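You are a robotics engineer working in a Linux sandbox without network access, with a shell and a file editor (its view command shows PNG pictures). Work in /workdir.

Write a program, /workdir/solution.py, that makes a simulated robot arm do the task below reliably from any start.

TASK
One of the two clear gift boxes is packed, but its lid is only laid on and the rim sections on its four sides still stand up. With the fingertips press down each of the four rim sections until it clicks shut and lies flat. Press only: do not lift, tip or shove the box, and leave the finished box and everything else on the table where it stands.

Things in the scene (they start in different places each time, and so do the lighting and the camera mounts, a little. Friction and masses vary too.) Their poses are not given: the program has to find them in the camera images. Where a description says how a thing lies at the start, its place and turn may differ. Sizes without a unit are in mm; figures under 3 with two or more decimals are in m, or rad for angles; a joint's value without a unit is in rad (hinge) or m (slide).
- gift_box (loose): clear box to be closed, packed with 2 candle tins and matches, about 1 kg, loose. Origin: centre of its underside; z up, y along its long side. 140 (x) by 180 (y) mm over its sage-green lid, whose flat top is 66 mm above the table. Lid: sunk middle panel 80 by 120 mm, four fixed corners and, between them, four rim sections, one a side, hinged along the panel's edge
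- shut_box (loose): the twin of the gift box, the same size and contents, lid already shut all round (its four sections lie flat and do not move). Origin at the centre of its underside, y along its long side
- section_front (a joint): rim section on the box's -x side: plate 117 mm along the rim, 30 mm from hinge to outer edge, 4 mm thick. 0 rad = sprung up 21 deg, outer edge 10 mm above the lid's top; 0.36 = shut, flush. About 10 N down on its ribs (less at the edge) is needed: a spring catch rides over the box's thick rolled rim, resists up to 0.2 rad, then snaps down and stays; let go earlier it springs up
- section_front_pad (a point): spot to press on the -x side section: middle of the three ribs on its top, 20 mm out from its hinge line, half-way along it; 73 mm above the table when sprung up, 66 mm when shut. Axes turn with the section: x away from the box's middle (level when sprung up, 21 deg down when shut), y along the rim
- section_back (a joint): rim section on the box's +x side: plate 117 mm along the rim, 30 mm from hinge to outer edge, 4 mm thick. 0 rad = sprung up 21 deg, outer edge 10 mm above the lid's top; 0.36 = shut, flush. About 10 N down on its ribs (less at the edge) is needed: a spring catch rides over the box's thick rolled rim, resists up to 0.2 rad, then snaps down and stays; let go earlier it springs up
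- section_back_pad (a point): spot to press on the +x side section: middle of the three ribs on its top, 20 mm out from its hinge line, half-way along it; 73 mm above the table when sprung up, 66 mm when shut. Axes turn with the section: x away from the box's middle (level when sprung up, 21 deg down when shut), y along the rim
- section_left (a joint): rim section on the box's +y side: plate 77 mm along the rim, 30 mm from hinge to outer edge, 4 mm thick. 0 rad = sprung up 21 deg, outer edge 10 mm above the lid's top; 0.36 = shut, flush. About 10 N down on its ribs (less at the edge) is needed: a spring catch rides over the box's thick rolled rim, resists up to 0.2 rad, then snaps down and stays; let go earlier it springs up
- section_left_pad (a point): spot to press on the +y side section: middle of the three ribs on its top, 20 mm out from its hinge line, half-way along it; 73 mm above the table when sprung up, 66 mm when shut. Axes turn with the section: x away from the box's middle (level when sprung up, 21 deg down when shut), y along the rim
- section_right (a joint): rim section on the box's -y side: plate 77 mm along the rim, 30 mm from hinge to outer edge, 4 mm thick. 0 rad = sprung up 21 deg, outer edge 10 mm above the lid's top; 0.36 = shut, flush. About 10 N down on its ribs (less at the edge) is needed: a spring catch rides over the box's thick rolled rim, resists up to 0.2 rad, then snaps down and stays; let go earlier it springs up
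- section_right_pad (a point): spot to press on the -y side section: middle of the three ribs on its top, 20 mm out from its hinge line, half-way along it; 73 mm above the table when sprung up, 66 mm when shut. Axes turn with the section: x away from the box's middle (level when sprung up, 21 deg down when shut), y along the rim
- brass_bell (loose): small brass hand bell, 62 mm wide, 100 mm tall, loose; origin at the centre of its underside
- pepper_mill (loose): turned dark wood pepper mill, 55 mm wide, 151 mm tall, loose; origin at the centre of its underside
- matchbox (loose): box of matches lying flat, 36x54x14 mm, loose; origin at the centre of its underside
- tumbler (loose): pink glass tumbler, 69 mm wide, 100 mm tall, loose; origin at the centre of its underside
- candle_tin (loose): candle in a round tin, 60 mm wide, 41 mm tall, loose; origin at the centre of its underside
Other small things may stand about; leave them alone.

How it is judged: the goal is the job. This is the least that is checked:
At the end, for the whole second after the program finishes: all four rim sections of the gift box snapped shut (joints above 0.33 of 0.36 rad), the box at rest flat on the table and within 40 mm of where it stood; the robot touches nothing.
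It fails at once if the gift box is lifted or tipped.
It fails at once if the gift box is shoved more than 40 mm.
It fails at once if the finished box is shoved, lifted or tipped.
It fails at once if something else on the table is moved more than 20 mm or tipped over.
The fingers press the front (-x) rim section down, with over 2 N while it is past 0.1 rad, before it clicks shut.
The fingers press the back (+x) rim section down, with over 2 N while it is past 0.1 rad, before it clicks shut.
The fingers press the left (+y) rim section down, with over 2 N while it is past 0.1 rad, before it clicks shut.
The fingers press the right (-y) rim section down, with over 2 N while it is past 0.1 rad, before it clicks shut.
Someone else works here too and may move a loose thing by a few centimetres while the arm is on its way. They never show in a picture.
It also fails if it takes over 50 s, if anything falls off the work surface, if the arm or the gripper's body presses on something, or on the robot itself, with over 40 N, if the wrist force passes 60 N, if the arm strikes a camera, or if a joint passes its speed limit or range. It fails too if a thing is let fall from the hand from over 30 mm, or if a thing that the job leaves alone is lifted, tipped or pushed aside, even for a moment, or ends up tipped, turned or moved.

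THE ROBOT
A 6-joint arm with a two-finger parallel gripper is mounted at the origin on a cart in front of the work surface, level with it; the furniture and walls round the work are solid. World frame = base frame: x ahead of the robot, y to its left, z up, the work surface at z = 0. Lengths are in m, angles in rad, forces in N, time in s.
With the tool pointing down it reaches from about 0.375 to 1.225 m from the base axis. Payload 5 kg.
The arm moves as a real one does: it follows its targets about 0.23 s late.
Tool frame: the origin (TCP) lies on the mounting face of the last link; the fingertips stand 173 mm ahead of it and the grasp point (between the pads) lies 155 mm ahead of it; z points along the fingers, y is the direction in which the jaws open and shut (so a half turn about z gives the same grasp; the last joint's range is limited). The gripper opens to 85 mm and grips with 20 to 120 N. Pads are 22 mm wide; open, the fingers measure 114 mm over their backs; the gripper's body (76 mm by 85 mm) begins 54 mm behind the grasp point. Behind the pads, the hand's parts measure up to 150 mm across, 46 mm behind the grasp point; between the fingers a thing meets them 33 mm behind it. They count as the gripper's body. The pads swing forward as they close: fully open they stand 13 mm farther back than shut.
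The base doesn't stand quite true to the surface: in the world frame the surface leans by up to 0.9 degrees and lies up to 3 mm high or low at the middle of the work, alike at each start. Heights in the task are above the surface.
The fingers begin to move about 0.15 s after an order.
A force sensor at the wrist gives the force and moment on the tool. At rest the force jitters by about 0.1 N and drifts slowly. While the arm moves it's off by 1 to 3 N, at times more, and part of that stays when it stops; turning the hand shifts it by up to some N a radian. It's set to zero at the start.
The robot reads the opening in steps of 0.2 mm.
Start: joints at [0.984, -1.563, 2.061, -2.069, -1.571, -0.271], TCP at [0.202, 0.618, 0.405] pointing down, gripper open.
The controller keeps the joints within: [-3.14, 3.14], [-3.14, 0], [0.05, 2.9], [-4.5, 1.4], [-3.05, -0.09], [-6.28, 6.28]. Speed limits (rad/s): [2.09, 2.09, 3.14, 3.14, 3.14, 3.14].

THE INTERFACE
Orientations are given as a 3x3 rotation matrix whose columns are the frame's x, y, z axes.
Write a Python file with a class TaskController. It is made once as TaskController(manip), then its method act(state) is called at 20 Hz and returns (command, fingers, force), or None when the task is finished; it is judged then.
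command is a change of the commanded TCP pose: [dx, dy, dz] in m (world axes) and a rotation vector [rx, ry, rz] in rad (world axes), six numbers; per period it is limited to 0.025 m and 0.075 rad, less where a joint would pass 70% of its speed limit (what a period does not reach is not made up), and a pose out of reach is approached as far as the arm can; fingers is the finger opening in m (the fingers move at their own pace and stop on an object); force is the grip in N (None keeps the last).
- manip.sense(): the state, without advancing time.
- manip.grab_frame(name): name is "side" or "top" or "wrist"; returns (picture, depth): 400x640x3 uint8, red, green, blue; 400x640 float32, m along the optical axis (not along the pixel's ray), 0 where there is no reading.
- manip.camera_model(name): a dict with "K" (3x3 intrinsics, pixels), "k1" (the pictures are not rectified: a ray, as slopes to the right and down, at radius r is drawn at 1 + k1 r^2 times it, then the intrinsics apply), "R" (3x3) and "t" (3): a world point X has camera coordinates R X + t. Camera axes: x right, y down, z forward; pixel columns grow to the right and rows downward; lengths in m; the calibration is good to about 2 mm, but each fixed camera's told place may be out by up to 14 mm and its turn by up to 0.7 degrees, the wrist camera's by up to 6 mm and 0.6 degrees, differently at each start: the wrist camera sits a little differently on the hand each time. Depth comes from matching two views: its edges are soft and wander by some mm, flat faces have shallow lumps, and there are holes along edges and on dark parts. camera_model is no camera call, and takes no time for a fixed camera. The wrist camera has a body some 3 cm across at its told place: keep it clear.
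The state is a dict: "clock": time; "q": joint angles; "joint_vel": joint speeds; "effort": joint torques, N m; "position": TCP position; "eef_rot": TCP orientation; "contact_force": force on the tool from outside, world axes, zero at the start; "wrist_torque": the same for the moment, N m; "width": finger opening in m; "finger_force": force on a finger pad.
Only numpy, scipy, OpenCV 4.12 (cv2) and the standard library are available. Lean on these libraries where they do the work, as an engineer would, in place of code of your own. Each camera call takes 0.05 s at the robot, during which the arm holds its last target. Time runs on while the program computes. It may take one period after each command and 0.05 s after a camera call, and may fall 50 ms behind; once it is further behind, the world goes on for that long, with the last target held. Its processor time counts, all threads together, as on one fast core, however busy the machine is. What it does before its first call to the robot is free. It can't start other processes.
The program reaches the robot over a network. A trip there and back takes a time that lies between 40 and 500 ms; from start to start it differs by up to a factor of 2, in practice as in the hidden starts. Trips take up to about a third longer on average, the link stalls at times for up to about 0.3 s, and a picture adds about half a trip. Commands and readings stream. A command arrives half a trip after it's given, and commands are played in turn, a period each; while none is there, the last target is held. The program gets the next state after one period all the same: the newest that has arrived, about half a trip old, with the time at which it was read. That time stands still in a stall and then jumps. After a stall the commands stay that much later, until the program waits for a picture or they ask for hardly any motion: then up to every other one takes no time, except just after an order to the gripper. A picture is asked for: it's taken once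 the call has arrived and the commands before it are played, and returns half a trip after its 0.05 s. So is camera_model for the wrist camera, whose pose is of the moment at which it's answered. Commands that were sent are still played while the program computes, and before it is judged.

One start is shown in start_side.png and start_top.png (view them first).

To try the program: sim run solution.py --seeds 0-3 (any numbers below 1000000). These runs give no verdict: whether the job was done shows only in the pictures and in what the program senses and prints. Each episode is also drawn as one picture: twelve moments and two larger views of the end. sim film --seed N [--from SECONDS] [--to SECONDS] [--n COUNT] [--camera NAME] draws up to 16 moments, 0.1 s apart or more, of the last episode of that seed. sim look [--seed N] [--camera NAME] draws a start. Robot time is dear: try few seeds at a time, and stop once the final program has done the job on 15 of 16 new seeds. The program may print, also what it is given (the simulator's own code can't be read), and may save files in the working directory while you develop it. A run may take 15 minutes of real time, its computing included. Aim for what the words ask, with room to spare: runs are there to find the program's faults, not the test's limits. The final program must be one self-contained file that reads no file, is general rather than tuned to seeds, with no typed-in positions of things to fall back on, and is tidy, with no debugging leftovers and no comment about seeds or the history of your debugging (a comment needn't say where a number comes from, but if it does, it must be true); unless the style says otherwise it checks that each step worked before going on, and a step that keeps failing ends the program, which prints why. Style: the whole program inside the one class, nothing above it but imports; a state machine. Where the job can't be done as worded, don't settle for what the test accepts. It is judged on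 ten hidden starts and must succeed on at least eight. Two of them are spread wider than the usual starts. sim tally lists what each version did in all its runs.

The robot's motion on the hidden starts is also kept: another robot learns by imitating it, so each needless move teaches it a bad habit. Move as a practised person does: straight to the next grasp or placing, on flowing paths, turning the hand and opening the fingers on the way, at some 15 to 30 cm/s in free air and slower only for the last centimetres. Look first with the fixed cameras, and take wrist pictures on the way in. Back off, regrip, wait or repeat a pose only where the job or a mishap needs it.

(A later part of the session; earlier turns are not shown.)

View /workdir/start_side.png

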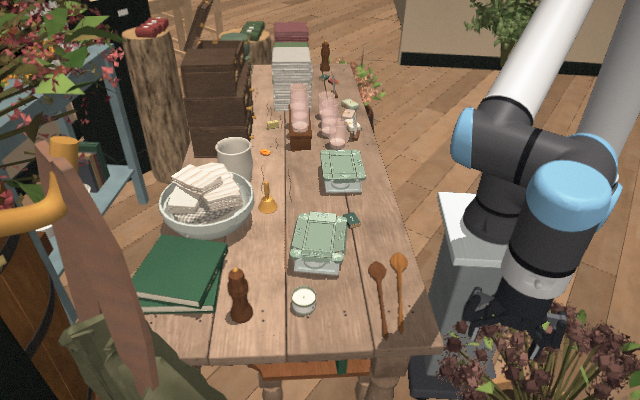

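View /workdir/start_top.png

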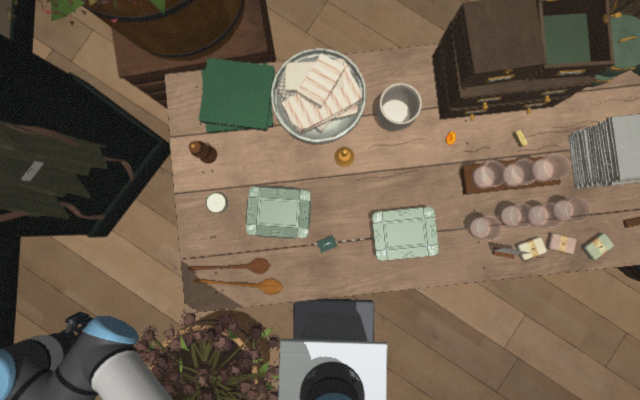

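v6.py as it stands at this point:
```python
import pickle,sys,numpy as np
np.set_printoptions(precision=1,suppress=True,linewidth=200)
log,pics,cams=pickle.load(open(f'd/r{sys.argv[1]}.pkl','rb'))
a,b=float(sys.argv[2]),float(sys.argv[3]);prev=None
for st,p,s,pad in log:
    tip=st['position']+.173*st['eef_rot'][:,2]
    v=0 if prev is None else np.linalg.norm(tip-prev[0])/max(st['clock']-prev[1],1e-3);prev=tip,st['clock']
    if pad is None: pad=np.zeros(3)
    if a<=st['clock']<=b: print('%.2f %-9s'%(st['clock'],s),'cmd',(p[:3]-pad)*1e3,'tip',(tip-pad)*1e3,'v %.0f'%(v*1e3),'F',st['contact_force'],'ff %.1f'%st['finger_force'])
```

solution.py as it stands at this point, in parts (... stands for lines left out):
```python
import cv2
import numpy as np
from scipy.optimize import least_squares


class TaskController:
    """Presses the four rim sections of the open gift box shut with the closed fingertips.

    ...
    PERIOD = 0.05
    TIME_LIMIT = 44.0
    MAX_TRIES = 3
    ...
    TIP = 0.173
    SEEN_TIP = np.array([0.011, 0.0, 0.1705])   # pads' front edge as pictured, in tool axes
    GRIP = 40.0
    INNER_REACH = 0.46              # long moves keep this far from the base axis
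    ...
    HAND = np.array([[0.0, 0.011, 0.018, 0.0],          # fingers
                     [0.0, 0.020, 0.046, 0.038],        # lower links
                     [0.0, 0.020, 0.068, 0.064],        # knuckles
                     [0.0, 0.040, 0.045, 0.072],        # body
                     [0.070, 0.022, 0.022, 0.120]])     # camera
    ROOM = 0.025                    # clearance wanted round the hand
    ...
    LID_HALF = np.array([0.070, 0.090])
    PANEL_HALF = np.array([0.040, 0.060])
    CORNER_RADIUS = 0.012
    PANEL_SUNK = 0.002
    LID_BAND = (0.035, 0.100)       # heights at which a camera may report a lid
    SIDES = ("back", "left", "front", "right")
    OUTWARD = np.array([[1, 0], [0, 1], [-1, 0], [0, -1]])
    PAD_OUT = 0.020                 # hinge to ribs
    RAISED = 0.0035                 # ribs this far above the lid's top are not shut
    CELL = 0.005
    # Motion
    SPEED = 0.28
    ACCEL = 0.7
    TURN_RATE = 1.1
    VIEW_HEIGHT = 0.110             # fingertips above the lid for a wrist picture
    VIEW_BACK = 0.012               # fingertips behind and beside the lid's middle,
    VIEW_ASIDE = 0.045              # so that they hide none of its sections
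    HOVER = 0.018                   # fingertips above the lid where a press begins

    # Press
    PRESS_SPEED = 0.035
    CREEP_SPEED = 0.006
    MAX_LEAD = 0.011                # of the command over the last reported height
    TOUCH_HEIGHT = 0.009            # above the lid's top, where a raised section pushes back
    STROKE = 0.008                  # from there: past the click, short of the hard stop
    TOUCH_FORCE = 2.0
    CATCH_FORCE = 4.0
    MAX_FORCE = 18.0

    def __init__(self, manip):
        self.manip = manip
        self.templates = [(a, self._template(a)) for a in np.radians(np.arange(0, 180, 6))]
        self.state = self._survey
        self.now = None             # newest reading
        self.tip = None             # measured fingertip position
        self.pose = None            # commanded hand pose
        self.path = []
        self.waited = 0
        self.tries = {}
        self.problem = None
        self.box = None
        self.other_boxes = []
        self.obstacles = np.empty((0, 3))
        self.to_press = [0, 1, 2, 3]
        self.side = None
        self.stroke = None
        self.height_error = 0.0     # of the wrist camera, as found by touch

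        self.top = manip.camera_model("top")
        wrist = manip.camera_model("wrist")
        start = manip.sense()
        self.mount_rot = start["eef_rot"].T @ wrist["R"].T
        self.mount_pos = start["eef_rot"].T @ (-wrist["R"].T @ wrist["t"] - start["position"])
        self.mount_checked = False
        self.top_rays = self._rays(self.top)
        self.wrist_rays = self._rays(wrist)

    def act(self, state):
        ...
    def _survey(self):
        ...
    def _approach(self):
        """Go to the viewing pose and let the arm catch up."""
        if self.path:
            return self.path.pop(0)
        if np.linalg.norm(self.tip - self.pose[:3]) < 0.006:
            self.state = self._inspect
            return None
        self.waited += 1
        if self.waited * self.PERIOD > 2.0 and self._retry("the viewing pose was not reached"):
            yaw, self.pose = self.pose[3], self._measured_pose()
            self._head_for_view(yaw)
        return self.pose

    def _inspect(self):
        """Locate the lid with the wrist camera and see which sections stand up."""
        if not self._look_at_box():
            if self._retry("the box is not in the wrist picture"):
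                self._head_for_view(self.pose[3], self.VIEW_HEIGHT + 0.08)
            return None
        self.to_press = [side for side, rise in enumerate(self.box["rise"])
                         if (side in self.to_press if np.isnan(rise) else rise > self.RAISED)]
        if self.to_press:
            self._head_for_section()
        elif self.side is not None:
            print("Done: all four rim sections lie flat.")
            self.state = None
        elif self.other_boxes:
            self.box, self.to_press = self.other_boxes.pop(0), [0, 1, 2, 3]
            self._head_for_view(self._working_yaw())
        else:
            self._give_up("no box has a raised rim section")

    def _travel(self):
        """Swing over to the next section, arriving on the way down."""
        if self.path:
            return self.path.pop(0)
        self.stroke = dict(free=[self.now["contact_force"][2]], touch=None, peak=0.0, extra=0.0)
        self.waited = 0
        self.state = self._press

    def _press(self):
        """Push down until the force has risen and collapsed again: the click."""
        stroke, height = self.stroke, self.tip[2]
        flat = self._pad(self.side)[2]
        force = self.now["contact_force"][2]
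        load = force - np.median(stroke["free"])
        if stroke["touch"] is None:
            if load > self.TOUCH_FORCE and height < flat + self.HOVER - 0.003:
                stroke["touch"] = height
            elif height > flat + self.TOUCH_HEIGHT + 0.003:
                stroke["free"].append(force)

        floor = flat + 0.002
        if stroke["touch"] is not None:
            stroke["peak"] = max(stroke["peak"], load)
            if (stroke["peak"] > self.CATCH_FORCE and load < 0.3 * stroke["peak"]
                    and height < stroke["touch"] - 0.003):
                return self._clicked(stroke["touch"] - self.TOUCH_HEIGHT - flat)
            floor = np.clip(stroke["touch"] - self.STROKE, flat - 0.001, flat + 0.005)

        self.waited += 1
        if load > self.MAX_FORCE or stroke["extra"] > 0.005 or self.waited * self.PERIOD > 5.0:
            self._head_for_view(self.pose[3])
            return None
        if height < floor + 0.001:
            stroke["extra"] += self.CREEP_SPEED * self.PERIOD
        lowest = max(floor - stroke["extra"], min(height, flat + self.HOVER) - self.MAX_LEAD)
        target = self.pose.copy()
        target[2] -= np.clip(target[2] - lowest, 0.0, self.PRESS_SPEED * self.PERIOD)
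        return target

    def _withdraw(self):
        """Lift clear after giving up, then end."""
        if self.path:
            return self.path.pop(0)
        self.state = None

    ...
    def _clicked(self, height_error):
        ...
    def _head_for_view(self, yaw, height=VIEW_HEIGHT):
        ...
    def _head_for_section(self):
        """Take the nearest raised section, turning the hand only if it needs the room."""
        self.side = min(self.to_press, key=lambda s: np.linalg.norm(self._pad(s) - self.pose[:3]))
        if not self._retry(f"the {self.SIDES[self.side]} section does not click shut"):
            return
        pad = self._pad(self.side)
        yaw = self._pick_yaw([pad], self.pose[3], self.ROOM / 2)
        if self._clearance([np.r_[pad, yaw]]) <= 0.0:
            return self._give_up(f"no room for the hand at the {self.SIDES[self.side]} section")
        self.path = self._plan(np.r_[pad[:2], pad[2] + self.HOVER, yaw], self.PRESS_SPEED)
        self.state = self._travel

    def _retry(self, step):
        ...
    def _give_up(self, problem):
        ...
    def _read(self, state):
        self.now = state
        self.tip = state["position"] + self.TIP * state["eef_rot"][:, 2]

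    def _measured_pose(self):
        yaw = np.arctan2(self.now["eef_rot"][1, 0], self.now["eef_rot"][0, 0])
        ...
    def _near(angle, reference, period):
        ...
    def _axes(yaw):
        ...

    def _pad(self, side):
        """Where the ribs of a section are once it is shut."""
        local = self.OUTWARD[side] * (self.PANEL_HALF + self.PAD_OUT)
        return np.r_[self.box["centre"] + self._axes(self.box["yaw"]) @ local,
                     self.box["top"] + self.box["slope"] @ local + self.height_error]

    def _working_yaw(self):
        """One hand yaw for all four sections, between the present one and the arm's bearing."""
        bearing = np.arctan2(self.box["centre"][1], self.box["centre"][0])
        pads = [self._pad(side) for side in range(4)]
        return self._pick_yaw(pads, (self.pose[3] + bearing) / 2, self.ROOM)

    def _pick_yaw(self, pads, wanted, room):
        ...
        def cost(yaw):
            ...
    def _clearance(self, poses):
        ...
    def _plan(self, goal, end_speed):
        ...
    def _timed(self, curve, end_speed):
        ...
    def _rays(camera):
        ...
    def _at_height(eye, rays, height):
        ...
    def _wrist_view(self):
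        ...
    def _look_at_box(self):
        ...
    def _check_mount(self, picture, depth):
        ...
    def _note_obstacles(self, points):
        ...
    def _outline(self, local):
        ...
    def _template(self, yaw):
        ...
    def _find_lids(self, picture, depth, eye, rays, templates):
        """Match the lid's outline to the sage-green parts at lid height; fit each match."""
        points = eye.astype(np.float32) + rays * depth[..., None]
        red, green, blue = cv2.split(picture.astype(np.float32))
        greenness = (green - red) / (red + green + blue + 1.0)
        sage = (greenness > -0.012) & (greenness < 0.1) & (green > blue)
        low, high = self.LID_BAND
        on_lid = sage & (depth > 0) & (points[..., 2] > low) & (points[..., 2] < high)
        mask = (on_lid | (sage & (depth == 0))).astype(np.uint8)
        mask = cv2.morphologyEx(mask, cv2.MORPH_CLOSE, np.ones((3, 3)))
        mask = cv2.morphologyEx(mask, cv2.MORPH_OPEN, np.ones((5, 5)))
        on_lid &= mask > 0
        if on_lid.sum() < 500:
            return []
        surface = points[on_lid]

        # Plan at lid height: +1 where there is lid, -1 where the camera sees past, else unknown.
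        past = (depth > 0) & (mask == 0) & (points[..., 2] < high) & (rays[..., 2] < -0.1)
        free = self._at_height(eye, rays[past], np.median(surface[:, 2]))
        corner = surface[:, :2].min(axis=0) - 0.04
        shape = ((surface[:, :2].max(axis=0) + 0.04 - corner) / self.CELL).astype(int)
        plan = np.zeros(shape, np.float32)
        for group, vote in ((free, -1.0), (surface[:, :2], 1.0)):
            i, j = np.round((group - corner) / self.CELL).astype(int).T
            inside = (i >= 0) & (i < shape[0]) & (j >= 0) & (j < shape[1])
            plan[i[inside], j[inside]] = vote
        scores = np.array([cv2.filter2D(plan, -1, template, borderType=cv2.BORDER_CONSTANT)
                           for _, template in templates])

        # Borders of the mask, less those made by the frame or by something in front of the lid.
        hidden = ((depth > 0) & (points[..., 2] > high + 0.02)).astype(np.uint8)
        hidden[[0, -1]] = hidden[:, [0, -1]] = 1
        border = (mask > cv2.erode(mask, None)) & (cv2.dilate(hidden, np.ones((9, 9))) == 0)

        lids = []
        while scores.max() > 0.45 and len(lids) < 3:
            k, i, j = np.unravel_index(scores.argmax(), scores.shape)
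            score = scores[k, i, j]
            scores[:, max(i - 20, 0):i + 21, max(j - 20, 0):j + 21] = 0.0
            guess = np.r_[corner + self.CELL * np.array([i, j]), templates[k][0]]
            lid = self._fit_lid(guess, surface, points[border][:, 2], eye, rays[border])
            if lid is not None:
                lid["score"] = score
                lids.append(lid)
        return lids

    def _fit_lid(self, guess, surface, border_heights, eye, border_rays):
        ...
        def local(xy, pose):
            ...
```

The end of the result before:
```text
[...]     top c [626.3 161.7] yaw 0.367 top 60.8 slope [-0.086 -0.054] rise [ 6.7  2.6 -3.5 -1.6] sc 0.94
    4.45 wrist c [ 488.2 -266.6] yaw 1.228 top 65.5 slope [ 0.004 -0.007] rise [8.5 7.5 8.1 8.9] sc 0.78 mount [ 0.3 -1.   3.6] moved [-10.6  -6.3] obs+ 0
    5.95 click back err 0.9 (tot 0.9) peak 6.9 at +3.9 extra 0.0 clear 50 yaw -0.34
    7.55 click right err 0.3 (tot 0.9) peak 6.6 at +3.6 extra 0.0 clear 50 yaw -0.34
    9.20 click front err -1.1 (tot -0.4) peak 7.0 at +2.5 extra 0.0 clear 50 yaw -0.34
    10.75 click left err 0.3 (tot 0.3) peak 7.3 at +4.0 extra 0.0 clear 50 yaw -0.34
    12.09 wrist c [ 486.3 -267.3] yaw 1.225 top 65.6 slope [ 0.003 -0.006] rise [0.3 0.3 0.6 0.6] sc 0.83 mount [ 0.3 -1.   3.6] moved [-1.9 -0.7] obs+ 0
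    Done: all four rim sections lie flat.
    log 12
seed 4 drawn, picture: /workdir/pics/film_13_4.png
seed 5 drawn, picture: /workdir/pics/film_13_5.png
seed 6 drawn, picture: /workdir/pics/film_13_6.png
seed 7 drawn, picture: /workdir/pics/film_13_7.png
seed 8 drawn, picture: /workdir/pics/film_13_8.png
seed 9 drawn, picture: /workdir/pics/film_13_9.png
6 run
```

```bash
cd /workdir; python3 - <<'E'
s=open('solution.py').read()
def rep(a,b):
    global s
    assert s.count(a)==1,a
    s=s.replace(a,b)
rep("0.1705]","0.1695]")
rep("MAX_FORCE = 18.0","MAX_FORCE = 14.0")
a=s.index("        self.to_press = [side for side, rise");b=s.index("    def _travel")
s=s[:a]+'''        rise = self.box["rise"]
        if self.side is None and not (rise > self.RAISED).any():
            if not self.other_boxes:
                return self._give_up("no box has a raised rim section")
            self.box = self.other_boxes.pop(0)
            return self._head_for_view(self._working_yaw())

        # A section that is out of sight keeps what touch has said of it.
        self.to_press = [side for side in range(4) if rise[side] > self.RAISED
                         or (np.isnan(rise[side]) and side in self.to_press)]
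        if self.to_press:
            return self._head_for_section()
        print("Done: all four rim sections lie flat.")
        self.state = None

'''+s[b:]
rep("flat - 0.001, flat + 0.005)","flat, flat + 0.005)")
rep("""        self.waited += 1
        if load > self.MAX_FORCE or stroke["extra"] > 0.005 or self.waited * self.PERIOD > 5.0:
            self._head_for_view(self.pose[3])
            return None
        if height < floor + 0.001:
""","""        # No section under the fingers, or something that does not give: look again.
        self.waited += 1
        at_floor = height < floor + 0.001
        if ((at_floor and stroke["touch"] is None) or load > self.MAX_FORCE
                or stroke["extra"] > 0.004 or self.waited * self.PERIOD > 5.0):
            return self._head_for_view(self.pose[3])
        if at_floor:
""")
rep("""            score = scores[k, i, j]
""","")
rep("""                lid["score"] = score
""","")
open('solution.py','w').write(s)
E
cat > inj.txt <<'E'

_Dbg=TaskController
class TaskController(_Dbg):
    n=0;q=None
    def _find_lids(s,p,d,eye,r,t):
        L=super()._find_lids(p,d,eye,r,t)
        if p.shape[0]==400:
            for l in L:
                if MODE=='early': l['centre']=l['centre']+ARG;l['yaw']+=.25
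                if MODE=='swap': l['rise']=-l['rise']
        return L
    def _look_at_box(s):
        r=super()._look_at_box();s.n+=1
        ax=s._axes(s.pose[3])
        if MODE=='late' and s.n==1:
            s.box['centre']=s.box['centre']+ax@ARG*np.array(np.sign((s.pose[:2]-s.box['centre'])@ax[:,1]))
        if MODE=='tight' and s.n==1:
            far=max(range(4),key=lambda k:np.linalg.norm(s._pad(k)-s.pose[:3]) if abs((s._pad(k)[:2]-s.box['centre'])@ax[:,1])>.03 else 0)
            p=s._pad(far);o=p[:2]-s.box['centre'];o/=np.linalg.norm(o)
            s.obstacles=np.vstack([s.obstacles]+[np.r_[p[:2]+o*.06,z] for z in np.arange(.09,.151,.01)])
        return r
    def act(s,st):
        if MODE=='lag':
            s.q=(s.q or [st]*8)+[st];s.q.pop(0);s.n2=getattr(s,'n2',0)+1
            if s.n2%17>=6 or s.n2<17: s.held=s.q[0]
            st=s.held
        return super().act(st)
E
t(){ (cat solution.py wrap.txt inj.txt; echo "MODE='$1';ARG=np.array($2)") > t_$3.py; echo "== $1 $2"; sim run t_$3.py --seeds $3 | grep -v "top c\|drawn"; }
t early [-.055,.03] 10; t late [0,-.03] 11;  t late [0.012,.021] 12; t swap 0 13; t tight 0 14; t lag 0 15; t late [0,-.017] 16
```

```text
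== early [-.055,.03]
seed 10: ran (13.17 s, 0.23 s of it while the program computed)
  peaks (forces smoothed over 0.04 s; joint_speed as a share of its limit): {'wrist_N': 8.38, 'joint_speed': 0.36}
  printed:
    4.22 wrist c [ 454.6 -230. ] yaw 0.879 top 65.3 slope [0.004 0.005] rise [8.7 8.5 7.8 7.9] sc 0.00 mount [ 4.4  4.4 -2.8] moved [ 57.1 -33.1] obs+ 12
    5.77 click left err 0.8 (tot 0.8) peak 7.0 at +3.8 extra 0.0 clear 50 yaw 0.88
    7.37 click back err 0.4 (tot 0.9) peak 5.8 at +3.3 extra 0.0 clear 50 yaw 0.88
    8.97 click right err -1.2 (tot -0.4) peak 6.8 at +3.6 extra 0.0 clear 50 yaw 0.88
    10.57 click front err -1.1 (tot -1.1) peak 7.2 at +3.3 extra 0.0 clear 50 yaw 0.88
    11.85 wrist c [ 453.9 -235. ] yaw 0.866 top 66.4 slope [0.004 0.003] rise [0.4 0.6 0.6 0.4] sc 0.00 mount [ 4.4  4.4 -2.8] moved [-0.7 -5. ] obs+ 56
    Done: all four rim sections lie flat.
    log 13
1 run
== late [0,-.03]
seed 11: ran (15.07 s, 0.23 s of it while the program computed)
  peaks (forces smoothed over 0.04 s; joint_speed as a share of its limit): {'wrist_N': 7.74, 'joint_speed': 0.29}
  printed:
    3.23 wrist c [491.3 110.2] yaw 0.408 top 67.2 slope [ 0.003 -0.009] rise [8.6 8.2 7.8 8.2] sc 0.00 mount [ 5.5 -0.1 -1.7] moved [18.8  1.5] obs+ 0
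    6.13 wrist c [491. 110.] yaw 0.402 top 66.9 slope [ 0.001 -0.008] rise [9.  8.4 7.5 8.2] sc 0.00 mount [ 5.5 -0.1 -1.7] moved [-11.9  27.5] obs+ 0
    7.73 click front err -1.3 (tot -1.3) peak 7.2 at +3.3 extra 0.0 clear 50 yaw 0.40
    9.33 click right err -0.4 (tot -1.2) peak 6.6 at +3.9 extra 0.0 clear 50 yaw 0.40
    10.88 click back err 1.1 (tot 0.0) peak 5.9 at +5.1 extra 0.0 clear 50 yaw 0.40
    12.48 click left err -0.5 (tot -0.9) peak 7.4 at +3.7 extra 0.0 clear 50 yaw 0.40
    13.74 wrist c [490.4 109. ] yaw 0.418 top 67.1 slope [-0.001 -0.008] rise [0.7 0.5 0.4 0.6] sc 0.00 mount [ 5.5 -0.1 -1.7] moved [-0.6 -1. ] obs+ 0
    Done: all four rim sections lie flat.
    log 14
1 run
== late [0.012,.021]
seed 12: ran (16.03 s, 0.28 s of it while the program computed)
  peaks (forces smoothed over 0.04 s; joint_speed as a share of its limit): {'wrist_N': 8.39, 'joint_speed': 0.34}
  printed:
    4.17 wrist c [ 437.7 -190.2] yaw 2.305 top 66.2 slope [ 0.003 -0.001] rise [8.5 7.2 7.7 8.6] sc 0.00 mount [-1.6  1.4  4.2] moved [ -0.3 -11.3] obs+ 0
    6.97 wrist c [ 437.6 -189.9] yaw 2.306 top 66.3 slope [ 0.005 -0.003] rise [8.6 7.1 7.7 8.5] sc 0.00 mount [-1.6  1.4  4.2] moved [  4.9 -23.4] obs+ 0
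    8.52 click back err -0.5 (tot -0.5) peak 7.4 at +2.7 extra 0.0 clear 50 yaw 0.74
    10.12 click right err 0.4 (tot 0.1) peak 6.5 at +3.4 extra 0.0 clear 50 yaw 0.74
    11.77 click front err -1.2 (tot -1.3) peak 8.5 at +2.6 extra 0.0 clear 50 yaw 0.74
    13.37 click left err -1.1 (tot -1.9) peak 7.2 at +3.3 extra 0.0 clear 50 yaw 0.74
    14.71 wrist c [ 437.8 -194.1] yaw 2.305 top 66.9 slope [ 0.001 -0.   ] rise [0.6 0.2 0.2 0.7] sc 0.00 mount [-1.6  1.4  4.2] moved [ 0.2 -4.2] obs+ 32
    Done: all four rim sections lie flat.
    log 15
1 run
== swap 0
seed 13: ran (14.92 s, 0.21 s of it while the program computed)
  peaks (forces smoothed over 0.04 s; joint_speed as a share of its limit): {'wrist_N': 8.61, 'joint_speed': 0.27}
  printed:
    3.07 wrist c [573.4 223.3] yaw 2.158 top 68.8 slope [-0.002 -0.004] rise [0.1 0.2 0.9 0.9] sc 0.00 mount [ 0.8 -1.7  2.3] moved [-11.2  -6.5] obs+ 0
    5.62 wrist c [ 461.4 -262.7] yaw 2.505 top 67.3 slope [-0.005  0.001] rise [7.5 7.7 8.8 8.5] sc 0.00 mount [ 0.8 -1.7  2.3] moved [ -9.2 -13.4] obs+ 0
    7.28 click right err -1.2 (tot -1.2) peak 7.0 at +2.6 extra 0.0 clear 50 yaw -0.64
    8.93 click front err -0.5 (tot -1.2) peak 6.5 at +3.1 extra 0.0 clear 50 yaw -0.64
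    10.62 click left err -2.0 (tot -3.0) peak 6.8 at +2.5 extra 0.0 clear 50 yaw -0.64
    12.22 click back err -0.6 (tot -2.8) peak 7.3 at +3.6 extra 0.0 clear 50 yaw -0.64
    13.58 wrist c [ 458.3 -262. ] yaw 2.489 top 66.7 slope [-0.005 -0.   ] rise [0.4 0.4 0.6 0.4] sc 0.00 mount [ 0.8 -1.7  2.3] moved [-3.1  0.7] obs+ 0
    Done: all four rim sections lie flat.
    log 16
1 run
== tight 0
seed 14: ran (13.87 s, 0.25 s of it while the program computed)
  peaks (forces smoothed over 0.04 s; joint_speed as a share of its limit): {'wrist_N': 8.51, 'joint_speed': 0.31}
  printed:
    3.97 wrist c [ 516.  -127.5] yaw 1.898 top 65.8 slope [ 0.006 -0.004] rise [8.6 7.8 7.6 8.8] sc 0.00 mount [ 3.1 -0.1  1.9] moved [  2.9 -11.7] obs+ 0
    5.52 click back err 0.9 (tot 0.9) peak 7.7 at +3.9 extra 0.0 clear 50 yaw 0.33
    7.12 click right err 0.4 (tot 0.9) peak 6.3 at +3.5 extra 0.0 clear 50 yaw 0.33
    9.72 click front err -1.3 (tot -0.6) peak 8.1 at +3.5 extra 0.0 clear 20 yaw -1.24
    11.32 click left err -1.2 (tot -1.2) peak 8.7 at +3.2 extra 0.0 clear 50 yaw -1.24
    12.55 wrist c [ 516.  -129.5] yaw 1.899 top 66.3 slope [ 0.001 -0.009] rise [0.5 0.6 0.5 0.3] sc 0.00 mount [ 3.1 -0.1  1.9] moved [ 0. -2.] obs+ 0
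    Done: all four rim sections lie flat.
    log 17
1 run
== lag 0
seed 15: ran (22.94 s, 0.24 s of it while the program computed)
  peaks (forces smoothed over 0.04 s; joint_speed as a share of its limit): {'wrist_N': 31.71, 'joint_speed': 0.33}
  printed:
    5.05 wrist c [ 482.8 -314.1] yaw 1.003 top 64.9 slope [0.009 0.008] rise [8.4 8.  7.7 8.5] sc 0.00 mount [-0.5  6.4  4.4] moved [ 0.7 -4.5] obs+ 0
    7.25 click back err -0.3 (tot -0.3) peak 7.1 at +1.8 extra 0.0 clear 50 yaw -0.57
    10.29 wrist c [ 479.6 -317.5] yaw 1.015 top 65.1 slope [0.006 0.013] rise [0.6 7.7 8.4 8.7] sc 0.00 mount [-0.5  6.4  4.4] moved [-3.2 -3.5] obs+ 3
    14.88 wrist c [ 481.6 -317. ] yaw 1.022 top 63.3 slope [0.008 0.009] rise [0.5 7.9 0.3 8.4] sc 0.00 mount [-0.5  6.4  4.4] moved [2.  0.5] obs+ 0
    16.88 click left err 2.3 (tot 2.1) peak 6.7 at +3.7 extra 0.0 clear 50 yaw -0.55
    21.62 wrist c [ 483.3 -318.4] yaw 1.016 top 64.0 slope [0.011 0.011] rise [0.2 0.3 0.6 0.7] sc 0.00 mount [-0.5  6.4  4.4] moved [ 1.7 -1.3] obs+ 0
    Done: all four rim sections lie flat.
    log 18
1 run
== late [0,-.017]
seed 16: ran (14.99 s, 0.23 s of it while the program computed)
  peaks (forces smoothed over 0.04 s; joint_speed as a share of its limit): {'wrist_N': 16.2, 'joint_speed': 0.34}
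  printed:
    4.06 wrist c [ 464.5 -118.6] yaw 2.427 top 67.1 slope [-0.004  0.   ] rise [8.7 8.2 7.9 7.9] sc 0.00 mount [3.6 2.  3.4] moved [ 7.2 10.9] obs+ 3
    7.18 wrist c [ 467.9 -119.9] yaw 2.434 top 67.0 slope [-0.001  0.002] rise [0.2 7.9 8.4 8.8] sc 0.00 mount [3.6 2.  3.4] moved [-9.4 10. ] obs+ 0
    8.93 click left err -1.0 (tot -1.0) peak 6.4 at +2.0 extra 0.0 clear 50 yaw 0.86
    10.58 click front err -0.1 (tot -0.6) peak 5.9 at +3.5 extra 0.0 clear 50 yaw 0.86
    12.18 click right err -0.0 (tot -0.7) peak 7.1 at +4.2 extra 0.0 clear 50 yaw 0.86
    13.65 wrist c [ 466.2 -121. ] yaw 2.437 top 66.8 slope [-0.007  0.   ] rise [0.5 0.4 0.3 0.4] sc 0.00 mount [3.6 2.  3.4] moved [-1.7 -1.2] obs+ 0
    Done: all four rim sections lie flat.
    log 19
1 run
```

```bash
cd /workdir; python3 v6.py 18 7.6 9.6 | cut -c1-120; echo; python3 v6.py 19 5.2 6.3; cat > v7.py <<'E'
import pickle,numpy as np
for k in list(range(5,18))+[19]:
    log=pickle.load(open(f'd/r{k}.pkl','rb'))[0];t=np.array([l[0]['clock'] for l in log]);d=np.diff(t);print(k,(d<.01).sum(),np.sort(d)[-5:].round(2))
E
python3 v7.py
```

```text
7.60 _travel   cmd [61.5  4.7 33.2] tip [99.9  7.4  1.2] v 0 F [-2.6  1.2  9.6] ff 4.7
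7.65 _travel   cmd [47.7  3.6 34.6] tip [99.9  7.4  1.1] v 1 F [-2.8  1.2  9.9] ff 4.8
7.70 _travel   cmd [34.9  2.7 34.4] tip [99.9  7.4  1.2] v 1 F [-2.7  1.4  9.8] ff 4.8
7.75 _travel   cmd [23.9  1.8 33. ] tip [99.8  7.4  1.2] v 0 F [-2.2  1.   8.7] ff 4.2
7.75 _travel   cmd [14.7  1.1 30.6] tip [99.8  7.4  1.2] v 0 F [-2.2  1.   8.7] ff 4.2
7.75 _travel   cmd [ 7.6  0.6 27.6] tip [99.8  7.4  1.2] v 0 F [-2.2  1.   8.7] ff 4.2
7.75 _travel   cmd [ 2.8  0.2 24.1] tip [99.8  7.4  1.2] v 0 F [-2.2  1.   8.7] ff 4.2
7.75 _travel   cmd [ 0.5  0.  20.5] tip [99.8  7.4  1.2] v 0 F [-2.2  1.   8.7] ff 4.2
7.75 _travel   cmd [ 0.  0. 18.] tip [99.8  7.4  1.2] v 0 F [-2.2  1.   8.7] ff 4.2
7.75 _approach cmd [ 0.2 -0.5 18.6] tip [99.8  7.4  1.2] v 0 F [-2.2  1.   8.7] ff 4.2
8.10 _approach cmd [ 0.9 -2.1 20.5] tip [88.5  6.5 18.1] v 58 F [ 0.4 -0.6  0.6] ff 0.0
8.15 _approach cmd [ 2.1 -4.7 23.7] tip [81.6  5.7 22.4] v 162 F [ 0.5 -1.2  1.7] ff 0.0
8.20 _approach cmd [ 3.7 -8.3 28.2] tip [73.   4.8 26. ] v 188 F [ 1.3 -1.4  1.6] ff 0.0
8.25 _approach cmd [  5.7 -12.9  33.9] tip [63.1  3.9 28.8] v 206 F [ 0.4 -1.4  0.5] ff 0.0
8.30 _approach cmd [  8.3 -18.6  40.9] tip [52.7  3.  30.4] v 211 F [-0.4 -1.5  0.3] ff 0.0
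8.35 _approach cmd [ 11.3 -25.3  49.1] tip [42.4  2.2 30.9] v 206 F [-1.4 -1.1  0.5] ff 0.0
8.40 _approach cmd [ 14.7 -33.1  58.6] tip [32.9  1.4 30.5] v 192 F [-0.6 -2.2  0.5] ff 0.0
8.45 _approach cmd [ 18.4 -41.4  68.9] tip [24.5  1.  29. ] v 170 F [-0.7 -2.4  1.2] ff 0.0
8.50 _approach cmd [ 21.9 -49.2  78.4] tip [17.6  0.6 27. ] v 144 F [-0.2 -1.9  0.8] ff 0.0
8.55 _approach cmd [ 24.9 -55.9  86.7] tip [12.3  0.4 24.8] v 115 F [-0.9 -2.  -0.1] ff 0.0
8.60 _approach cmd [ 27.4 -61.6  93.7] tip [ 8.5  0.1 23.1] v 84 F [-0.8 -1.  -0.6] ff 0.0
8.60 _approach cmd [ 29.5 -66.2  99.4] tip [ 8.5  0.1 23.1] v 0 F [-0.8 -1.  -0.6] ff 0.0
8.60 _approach cmd [ 31.1 -69.9 103.8] tip [ 8.5  0.1 23.1] v 0 F [-0.8 -1.  -0.6] ff 0.0
8.60 _approach cmd [ 32.2 -72.4 107. ] tip [ 8.5  0.1 23.1] v 0 F [-0.8 -1.  -0.6] ff 0.0
8.60 _approach cmd [ 32.9 -74.  108.9] tip [ 8.5  0.1 23.1] v 0 F [-0.8 -1.  -0.6] ff 0.0
8.60 _approach cmd [ 33.1 -74.5 109.6] tip [ 8.5  0.1 23.1] v 0 F [-0.8 -1.  -0.6] ff 0.0
8.60 _approach cmd [ 33.1 -74.5 109.6] tip [ 8.5  0.1 23.1] v 0 F [-0.8 -1.  -0.6] ff 0.0
8.95 _approach cmd [ 33.1 -74.5 109.6] tip [  8.8 -18.3  40.6] v 73 F [-0.4 -0.5 -0.9] ff 0.0
9.00 _approach cmd [ 33.1 -74.5 109.6] tip [ 11.3 -24.4  47.7] v 195 F [ 0.3 -1.1 -0.6] ff 0.0
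9.05 _approach cmd [ 33.1 -74.5 109.6] tip [ 14.2 -31.   55.6] v 215 F [-0.  -2.3  0.6] ff 0.0
9.10 _approach cmd [ 33.1 -74.5 109.6] tip [ 17.2 -37.9  63.8] v 221 F [ 1.3 -1.2  0.6] ff 0.0
9.15 _approach cmd [ 33.1 -74.5 109.6] tip [ 20.1 -44.4  71.8] v 215 F [ 1.  -1.6 -0.1] ff 0.0
9.20 _approach cmd [ 33.1 -74.5 109.6] tip [ 22.8 -50.6  79.3] v 202 F [-0.5 -1.8  0.4] ff 0.0
9.25 _approach cmd [ 33.1 -74.5 109.6] tip [ 25.2 -56.1  86.1] v 181 F [ 0.3 -1.6  0.8] ff 0.0
9.30 _approach cmd [ 33.1 -74.5 109.6] tip [ 27.3 -60.8  92. ] v 157 F [ 0.9 -2.1  1.1] ff 0.0
9.35 _approach cmd [ 33.1 -74.5 109.6] tip [ 29.  -64.7  96.9] v 130 F [ 1.3 -1.9  0.5] ff 0.0
9.40 _approach cmd [ 33.1 -74.5 109.6] tip [ 30.2 -67.7 100.7] v 99 F [ 0.1 -1.8  0.6] ff 0.0
9.45 _approach cmd [ 33.1 -74.5 109.6] tip [ 31.2 -69.8 103.5] v 73 F [-0.  -1.6 -0. ] ff 0.0
9.45 _approach cmd [ 33.1 -74.5 109.6] tip [ 31.2 -69.8 103.5] v 0 F [-0.  -1.6 -0. ] ff 0.0
9.45 _approach cmd [ 33.1 -74.5 109.6] tip [ 31.2 -69.8 103.5] v 0 F [-0.  -1.6 -0. ] ff 0.0
9.45 _approach cmd [ 33.1 -74.5 109.6] tip [ 31.2 -69.8 103.5] v 0 F [-0.  -1.6 -0. ] ff 0.0
9.45 _approach cmd [ 33.1 -74.5 109.6] tip [ 31.2 -69.8 103.5] v 0 F [-0.  -1.6 -0. ] ff 0.0
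9.45 _approach cmd [ 33.1 -74.5 109.6] tip [ 31.2 -69.8 103.5] v 0 F [-0.  -1.6 -0. ] ff 0.0
9.45 _approach cmd [ 33.1 -74.5 109.6] tip [ 31.2 -69.8 103.5] v 0 F [-0.  -1.6 -0. ] ff 0.0

5.21 _press    cmd [0.  0.  5.4] tip [-0.2 -0.4 16.4] v 51 F [-1.2 -0.2  0.3] ff 0.0
5.26 _press    cmd [0.  0.  3.7] tip [-0.1 -0.3 14.1] v 46 F [-0.6 -0.5 -0.2] ff 0.0
5.31 _press    cmd [0. 0. 2.] tip [-0.1 -0.2 12.2] v 39 F [-0.9  0.2 -0.6] ff 0.0
5.36 _press    cmd [0. 0. 2.] tip [-0.  -0.1 10.6] v 31 F [-1. -0. -0.] ff 0.0
5.41 _press    cmd [0. 0. 2.] tip [-0.  -0.1  9.3] v 27 F [-0.9 -0.3 -0.4] ff 0.0
5.46 _press    cmd [0. 0. 2.] tip [ 0.  -0.1  8. ] v 26 F [-0.8  0.1  0.1] ff 0.0
5.51 _press    cmd [0. 0. 2.] tip [ 0.  -0.1  6.6] v 28 F [-0.5 -0.1 -0. ] ff 0.0
5.56 _press    cmd [0. 0. 2.] tip [-0.  -0.   5.4] v 25 F [-0.6  0.2  0.1] ff 0.0
5.61 _press    cmd [0. 0. 2.] tip [ 0.  -0.   4.4] v 19 F [-1.  -0.1 -0.1] ff 0.0
5.66 _press    cmd [0.  0.  0.3] tip [0.  0.  3.7] v 15 F [-1.9  0.9  2.8] ff 1.1
5.71 _press    cmd [0. 0. 0.] tip [ 0.1 -0.   3.2] v 9 F [-3.6  2.3  9. ] ff 3.8
5.76 _press    cmd [0. 0. 0.] tip [ 0.2 -0.1  3. ] v 6 F [-3.9  2.3 11.6] ff 4.9
5.81 _press    cmd [0. 0. 0.] tip [ 0.3 -0.2  2.8] v 4 F [-4.2  2.4 13. ] ff 5.6
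5.86 _approach cmd [ 0.  -0.   0.8] tip [ 0.4 -0.2  2.6] v 6 F [-4.4  2.9 15.2] ff 6.7
5.91 _approach cmd [ 0.  -0.   3.1] tip [ 0.5 -0.3  2.2] v 8 F [-4.4  2.9 16.1] ff 7.2
5.96 _approach cmd [ 0.  -0.1  7. ] tip [ 0.5 -0.3  1.8] v 8 F [-3.9  3.1 13.6] ff 6.3
6.01 _approach cmd [ 0.1 -0.3 12.4] tip [ 0.4 -0.2  1.3] v 10 F [-2.4  2.5  6.3] ff 3.1
6.06 _approach cmd [ 0.1 -0.8 19.4] tip [ 0.2 -0.1  0.9] v 9 F [-0.9  0.4 -0.4] ff 0.0
6.11 _approach cmd [ 0.3 -1.7 27.9] tip [-0.   0.   1.1] v 5 F [-0.9  0.2 -0.5] ff 0.0
6.16 _approach cmd [ 0.6 -3.1 37.9] tip [-0.1  0.   2. ] v 18 F [-1.2  0.1 -0.4] ff 0.0
6.21 _approach cmd [ 0.9 -5.2 49.3] tip [-0.1 -0.   3.8] v 36 F [-1.2 -0.1 -0.9] ff 0.0
6.26 _approach cmd [ 1.5 -7.9 61.8] tip [-0.  -0.1  6.8] v 60 F [-1.   0.2 -0.3] ff 0.0
5 0 [0.05 0.05 0.05 0.2  0.37]
6 0 [0.05 0.05 0.05 0.21 0.39]
7 0 [0.06 0.06 0.06 0.19 0.36]
8 3 [0.05 0.05 0.17 0.22 0.33]
9 1 [0.05 0.05 0.1  0.19 0.36]
10 5 [0.05 0.12 0.22 0.28 0.38]
11 0 [0.06 0.06 0.06 0.19 0.36]
12 0 [0.06 0.06 0.07 0.2  0.36]
13 0 [0.05 0.05 0.05 0.18 0.34]
14 0 [0.05 0.05 0.21 0.21 0.36]
15 0 [0.05 0.05 0.18 0.19 0.38]
16 0 [0.05 0.05 0.21 0.22 0.36]
17 0 [0.05 0.05 0.05 0.19 0.38]
19 0 [0.05 0.05 0.22 0.22 0.38]
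```

```bash
cd /workdir; python3 - <<'E'
s=open('solution.py').read()
def rep(a,b):
    global s
    assert s.count(a)==1,a
    s=s.replace(a,b)
rep("import cv2\n","from collections import deque\n\nimport cv2\n")
rep("HOVER = 0.018 ","HOVER = 0.020 ")
rep("""    TOUCH_FORCE = 2.0
""","""    SLANT = 0.25                    # outward per downward, to follow the section's swing
    TOUCH_FORCE = 2.0
""")
rep("""        self.stroke = None
""","""        self.stroke = None
        self.free_force = deque([0.0], maxlen=7)    # latest vertical readings in free air
""")
rep("""        self.now = state
        self.tip = state["position"] + self.TIP * state["eef_rot"][:, 2]
""","""        self.now = state
        self.tip = state["position"] + self.TIP * state["eef_rot"][:, 2]
        if self.box is not None and self.tip[2] > self.box["top"] + 0.015:
            self.free_force.append(state["contact_force"][2])
""")
a=s.index("        self.stroke = dict(");b=s.index("    def _withdraw")
s=s[:a]+'''        self.stroke = dict(touch=None, peak=0.0, extra=0.0)
        self.waited = 0
        self.state = self._press

    def _press(self):
        """Push down until the force has risen and collapsed again: the click."""
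        stroke, pad = self.stroke, self._pad(self.side)
        # Readings come late; those from before the fingers got here say nothing of this section.
        height, load = self.HOVER, 0.0
        if np.linalg.norm(self.tip[:2] - pad[:2]) < 0.015:
            height = min(self.tip[2] - pad[2], self.HOVER)
            load = self.now["contact_force"][2] - np.median(self.free_force)
        if stroke["touch"] is None and load > self.TOUCH_FORCE and height < 0.015:
            stroke["touch"] = height

        floor = 0.002
        if stroke["touch"] is not None:
            stroke["peak"] = max(stroke["peak"], load)
            if (stroke["peak"] > self.CATCH_FORCE and load < 0.3 * stroke["peak"]
                    and height < stroke["touch"] - 0.003):
                return self._clicked(stroke["touch"] - self.TOUCH_HEIGHT)
            floor = np.clip(stroke["touch"] - self.STROKE, 0.0, 0.005)

        # No section under the fingers, or something that does not give: look again.
        self.waited += 1
        at_floor = height < floor + 0.001
        if ((at_floor and stroke["touch"] is None) or load > self.MAX_FORCE
                or stroke["extra"] > 0.004 or self.waited * self.PERIOD > 5.0):
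            return self._head_for_view(self.pose[3])
        if at_floor:
            stroke["extra"] += self.CREEP_SPEED * self.PERIOD
        lowest = max(floor - stroke["extra"], height - self.MAX_LEAD)
        commanded = self.pose[2] - pad[2]
        commanded -= np.clip(commanded - lowest, 0.0, self.PRESS_SPEED * self.PERIOD)
        return np.r_[self._on_stroke(commanded), self.pose[3]]

'''+s[b:]
rep("np.r_[pad[:2], pad[2] + self.HOVER, yaw]","np.r_[self._on_stroke(self.HOVER), yaw]")
rep("""    def _working_yaw(self):""","""    def _on_stroke(self, height):
        \"\"\"The point this high above the lid on the line along which the section is pressed.\"\"\"
        outward = self._axes(self.box["yaw"]) @ self.OUTWARD[self.side]
        return self._pad(self.side) + np.r_[self.SLANT * (self.TOUCH_HEIGHT - height) * outward, height]

    def _working_yaw(self):""")
open('solution.py','w').write(s)
E
t(){ (cat solution.py wrap.txt inj.txt; echo "MODE='$1';ARG=np.array($2)") > t_$3.py; echo "== $1 $2"; sim run t_$3.py --seeds $3 | grep -v "top c\|drawn"; }
t lag 0 15; cat solution.py wrap.txt > dbg.py; sim run dbg.py --seeds 20-23 | grep -v drawn
```

```text
== lag 0
seed 15: ran (21.11 s, 0.24 s of it while the program computed)
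  peaks (forces smoothed over 0.04 s; joint_speed as a share of its limit): {'wrist_N': 29.51, 'joint_speed': 0.33}
  printed:
    5.05 wrist c [ 482.8 -314.1] yaw 1.003 top 64.9 slope [0.009 0.008] rise [8.4 8.  7.7 8.5] sc 0.00 mount [-0.5  6.4  4.4] moved [ 0.7 -4.5] obs+ 0
    7.25 click back err 1.5 (tot 1.5) peak 6.2 at +3.7 extra 0.0 clear 50 yaw -0.57
    12.84 wrist c [ 480.5 -316.4] yaw 1.019 top 64.2 slope [0.009 0.009] rise [0.4 0.3 8.6 8.7] sc 0.00 mount [-0.5  6.4  4.4] moved [-2.3 -2.3] obs+ 3
    15.04 click front err 1.5 (tot 2.4) peak 6.2 at +3.7 extra 0.0 clear 50 yaw -0.55
    17.59 click right err 0.9 (tot 2.7) peak 4.2 at +3.3 extra 0.0 clear 43 yaw -0.55
    19.78 wrist c [ 480.7 -315.1] yaw 1.016 top 64.8 slope [0.009 0.009] rise [0.3 0.3 0.5 0.5] sc 0.00 mount [-0.5  6.4  4.4] moved [0.2 1.3] obs+ 1
    Done: all four rim sections lie flat.
    log 20
1 run
seed 20: ran (13.3 s, 0.24 s of it while the program computed)
  peaks (forces smoothed over 0.04 s; joint_speed as a share of its limit): {'wrist_N': 6.45, 'joint_speed': 0.31}
  printed:
    top c [ 574.4 -193.3] yaw 2.068 top 76.5 slope [ 0.046 -0.005] rise [1.7 4.9 8.5 3.7] sc 0.00
    top c [530.7 146.2] yaw 0.810 top 76.2 slope [-0.047 -0.012] rise [-2.8 -3.2 -6.  -3.3] sc 0.00
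    4.21 wrist c [ 576.  -179.8] yaw 2.078 top 66.1 slope [0.005 0.004] rise [8.4 8.3 7.9 7.6] sc 0.00 mount [0.3 1.1 2.7] moved [ 1.6 13.5] obs+ 8
    5.81 click back err -0.3 (tot -0.3) peak 6.8 at +3.6 extra 0.0 clear 50 yaw 0.51
    7.41 click left err 0.3 (tot 0.1) peak 5.5 at +3.9 extra 0.0 clear 50 yaw 0.51
    9.01 click front err 0.5 (tot 0.5) peak 6.2 at +4.2 extra 0.0 clear 50 yaw 0.51
    10.61 click right err 0.4 (tot 0.7) peak 6.3 at +4.1 extra 0.0 clear 50 yaw 0.51
    11.97 wrist c [ 576.  -181.4] yaw 2.089 top 66.6 slope [0.004 0.004] rise [0.4 0.5 0.5 0.6] sc 0.00 mount [0.3 1.1 2.7] moved [ 0.  -1.6] obs+ 52
    Done: all four rim sections lie flat.
    log 23
seed 21: ran (12.86 s, 0.26 s of it while the program computed)
  peaks (forces smoothed over 0.04 s; joint_speed as a share of its limit): {'wrist_N': 7.69, 'joint_speed': 0.24}
  printed:
    top c [625.8 113.9] yaw 3.067 top 78.6 slope [0.038 0.01 ] rise [2.2 3.1 5.  7.5] sc 0.00
    top c [ 587.7 -181.9] yaw 2.570 top 74.7 slope [-0.033  0.   ] rise [-3.9 -3.3 -5.9 -6.8] sc 0.00
    3.52 wrist c [616.5 102.7] yaw 3.102 top 67.8 slope [-0.004  0.005] rise [7.9 8.  8.6 8.7] sc 0.00 mount [-1.9  0.8  3.2] moved [ -9.3 -11.3] obs+ 43
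    5.17 click right err 0.5 (tot 0.5) peak 7.2 at +3.6 extra 0.0 clear 50 yaw -0.04
    6.88 click front err -0.4 (tot -0.1) peak 5.9 at +2.8 extra 0.0 clear 29 yaw -0.04
    8.62 click left err -2.0 (tot -1.9) peak 6.3 at +2.2 extra 0.0 clear 50 yaw -0.04
    10.22 click back err -0.5 (tot -1.6) peak 7.5 at +4.5 extra 0.0 clear 50 yaw -0.04
    11.53 wrist c [614.5 101.6] yaw 3.096 top 67.7 slope [-0.004  0.004] rise [0.5 0.5 0.4 0.5] sc 0.00 mount [-1.9  0.8  3.2] moved [-2. -1.] obs+ 17
    Done: all four rim sections lie flat.
    log 22
seed 22: ran (14.07 s, 0.27 s of it while the program computed)
  peaks (forces smoothed over 0.04 s; joint_speed as a share of its limit): {'wrist_N': 7.84, 'joint_speed': 0.28}
  printed:
    top c [ 617.2 -105.9] yaw 0.061 top 72.5 slope [-0.068  0.006] rise [11.7  1.3  1.9  0.8] sc 0.00
    top c [551.3 202.6] yaw 0.281 top 69.8 slope [ 0.047 -0.006] rise [-4.1  2.1  2.1 -1.6] sc 0.00
    4.17 wrist c [ 624.7 -101.9] yaw 0.083 top 68.2 slope [ 0.007 -0.   ] rise [8.7 8.2 7.5 8.2] sc 0.00 mount [ 2.8  1.1 -2. ] moved [7.5 4.1] obs+ 6
    6.22 click left err -1.1 (tot -1.1) peak 6.8 at +2.7 extra 0.0 clear 39 yaw 0.08
    7.97 click back err -1.0 (tot -1.7) peak 5.9 at +2.6 extra 0.0 clear 50 yaw 0.08
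    9.67 click right err 0.3 (tot -0.9) peak 5.7 at +3.5 extra 0.0 clear 50 yaw 0.08
    11.37 click front err -1.1 (tot -2.2) peak 7.4 at +3.4 extra 0.0 clear 50 yaw 0.08
    12.74 wrist c [ 621.5 -102.5] yaw 0.075 top 67.9 slope [0.005 0.   ] rise [0.6 0.4 0.5 0.3] sc 0.00 mount [ 2.8  1.1 -2. ] moved [-3.2 -0.6] obs+ 0
    Done: all four rim sections lie flat.
    log 24
seed 23: ran (13.12 s, 0.27 s of it while the program computed)
  peaks (forces smoothed over 0.04 s; joint_speed as a share of its limit): {'wrist_N': 7.97, 'joint_speed': 0.29}
  printed:
    top c [494.9 117.7] yaw 2.587 top 61.0 slope [-0.005 -0.013] rise [9.2 6.6 3.  5.7] sc 0.00
    top c [ 537.1 -151. ] yaw 2.316 top 63.0 slope [-0.037 -0.031] rise [-0.9 -4.1 -1.1 -2.9] sc 0.00
    3.35 wrist c [492.1 125.2] yaw 2.607 top 66.4 slope [-0.005  0.005] rise [8.3 8.  8.  8.4] sc 0.00 mount [1.8 0.5 5.6] moved [-2.8  7.5] obs+ 0
    4.95 click back err 1.0 (tot 1.0) peak 7.8 at +3.8 extra 0.0 clear 50 yaw 1.04
    6.70 click left err -1.2 (tot -0.6) peak 6.1 at +2.5 extra 0.0 clear 50 yaw 1.04
    8.70 click front err -0.3 (tot -0.5) peak 6.4 at +3.2 extra 0.0 clear 50 yaw 1.04
    10.30 click right err 1.8 (tot 1.5) peak 5.8 at +5.4 extra 0.0 clear 50 yaw 1.04
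    11.78 wrist c [492.7 123.8] yaw 2.613 top 66.3 slope [-0.006  0.003] rise [0.6 0.4 0.5 0.6] sc 0.00 mount [1.8 0.5 5.6] moved [ 0.6 -1.4] obs+ 0
    Done: all four rim sections lie flat.
    log 21
4 run
```

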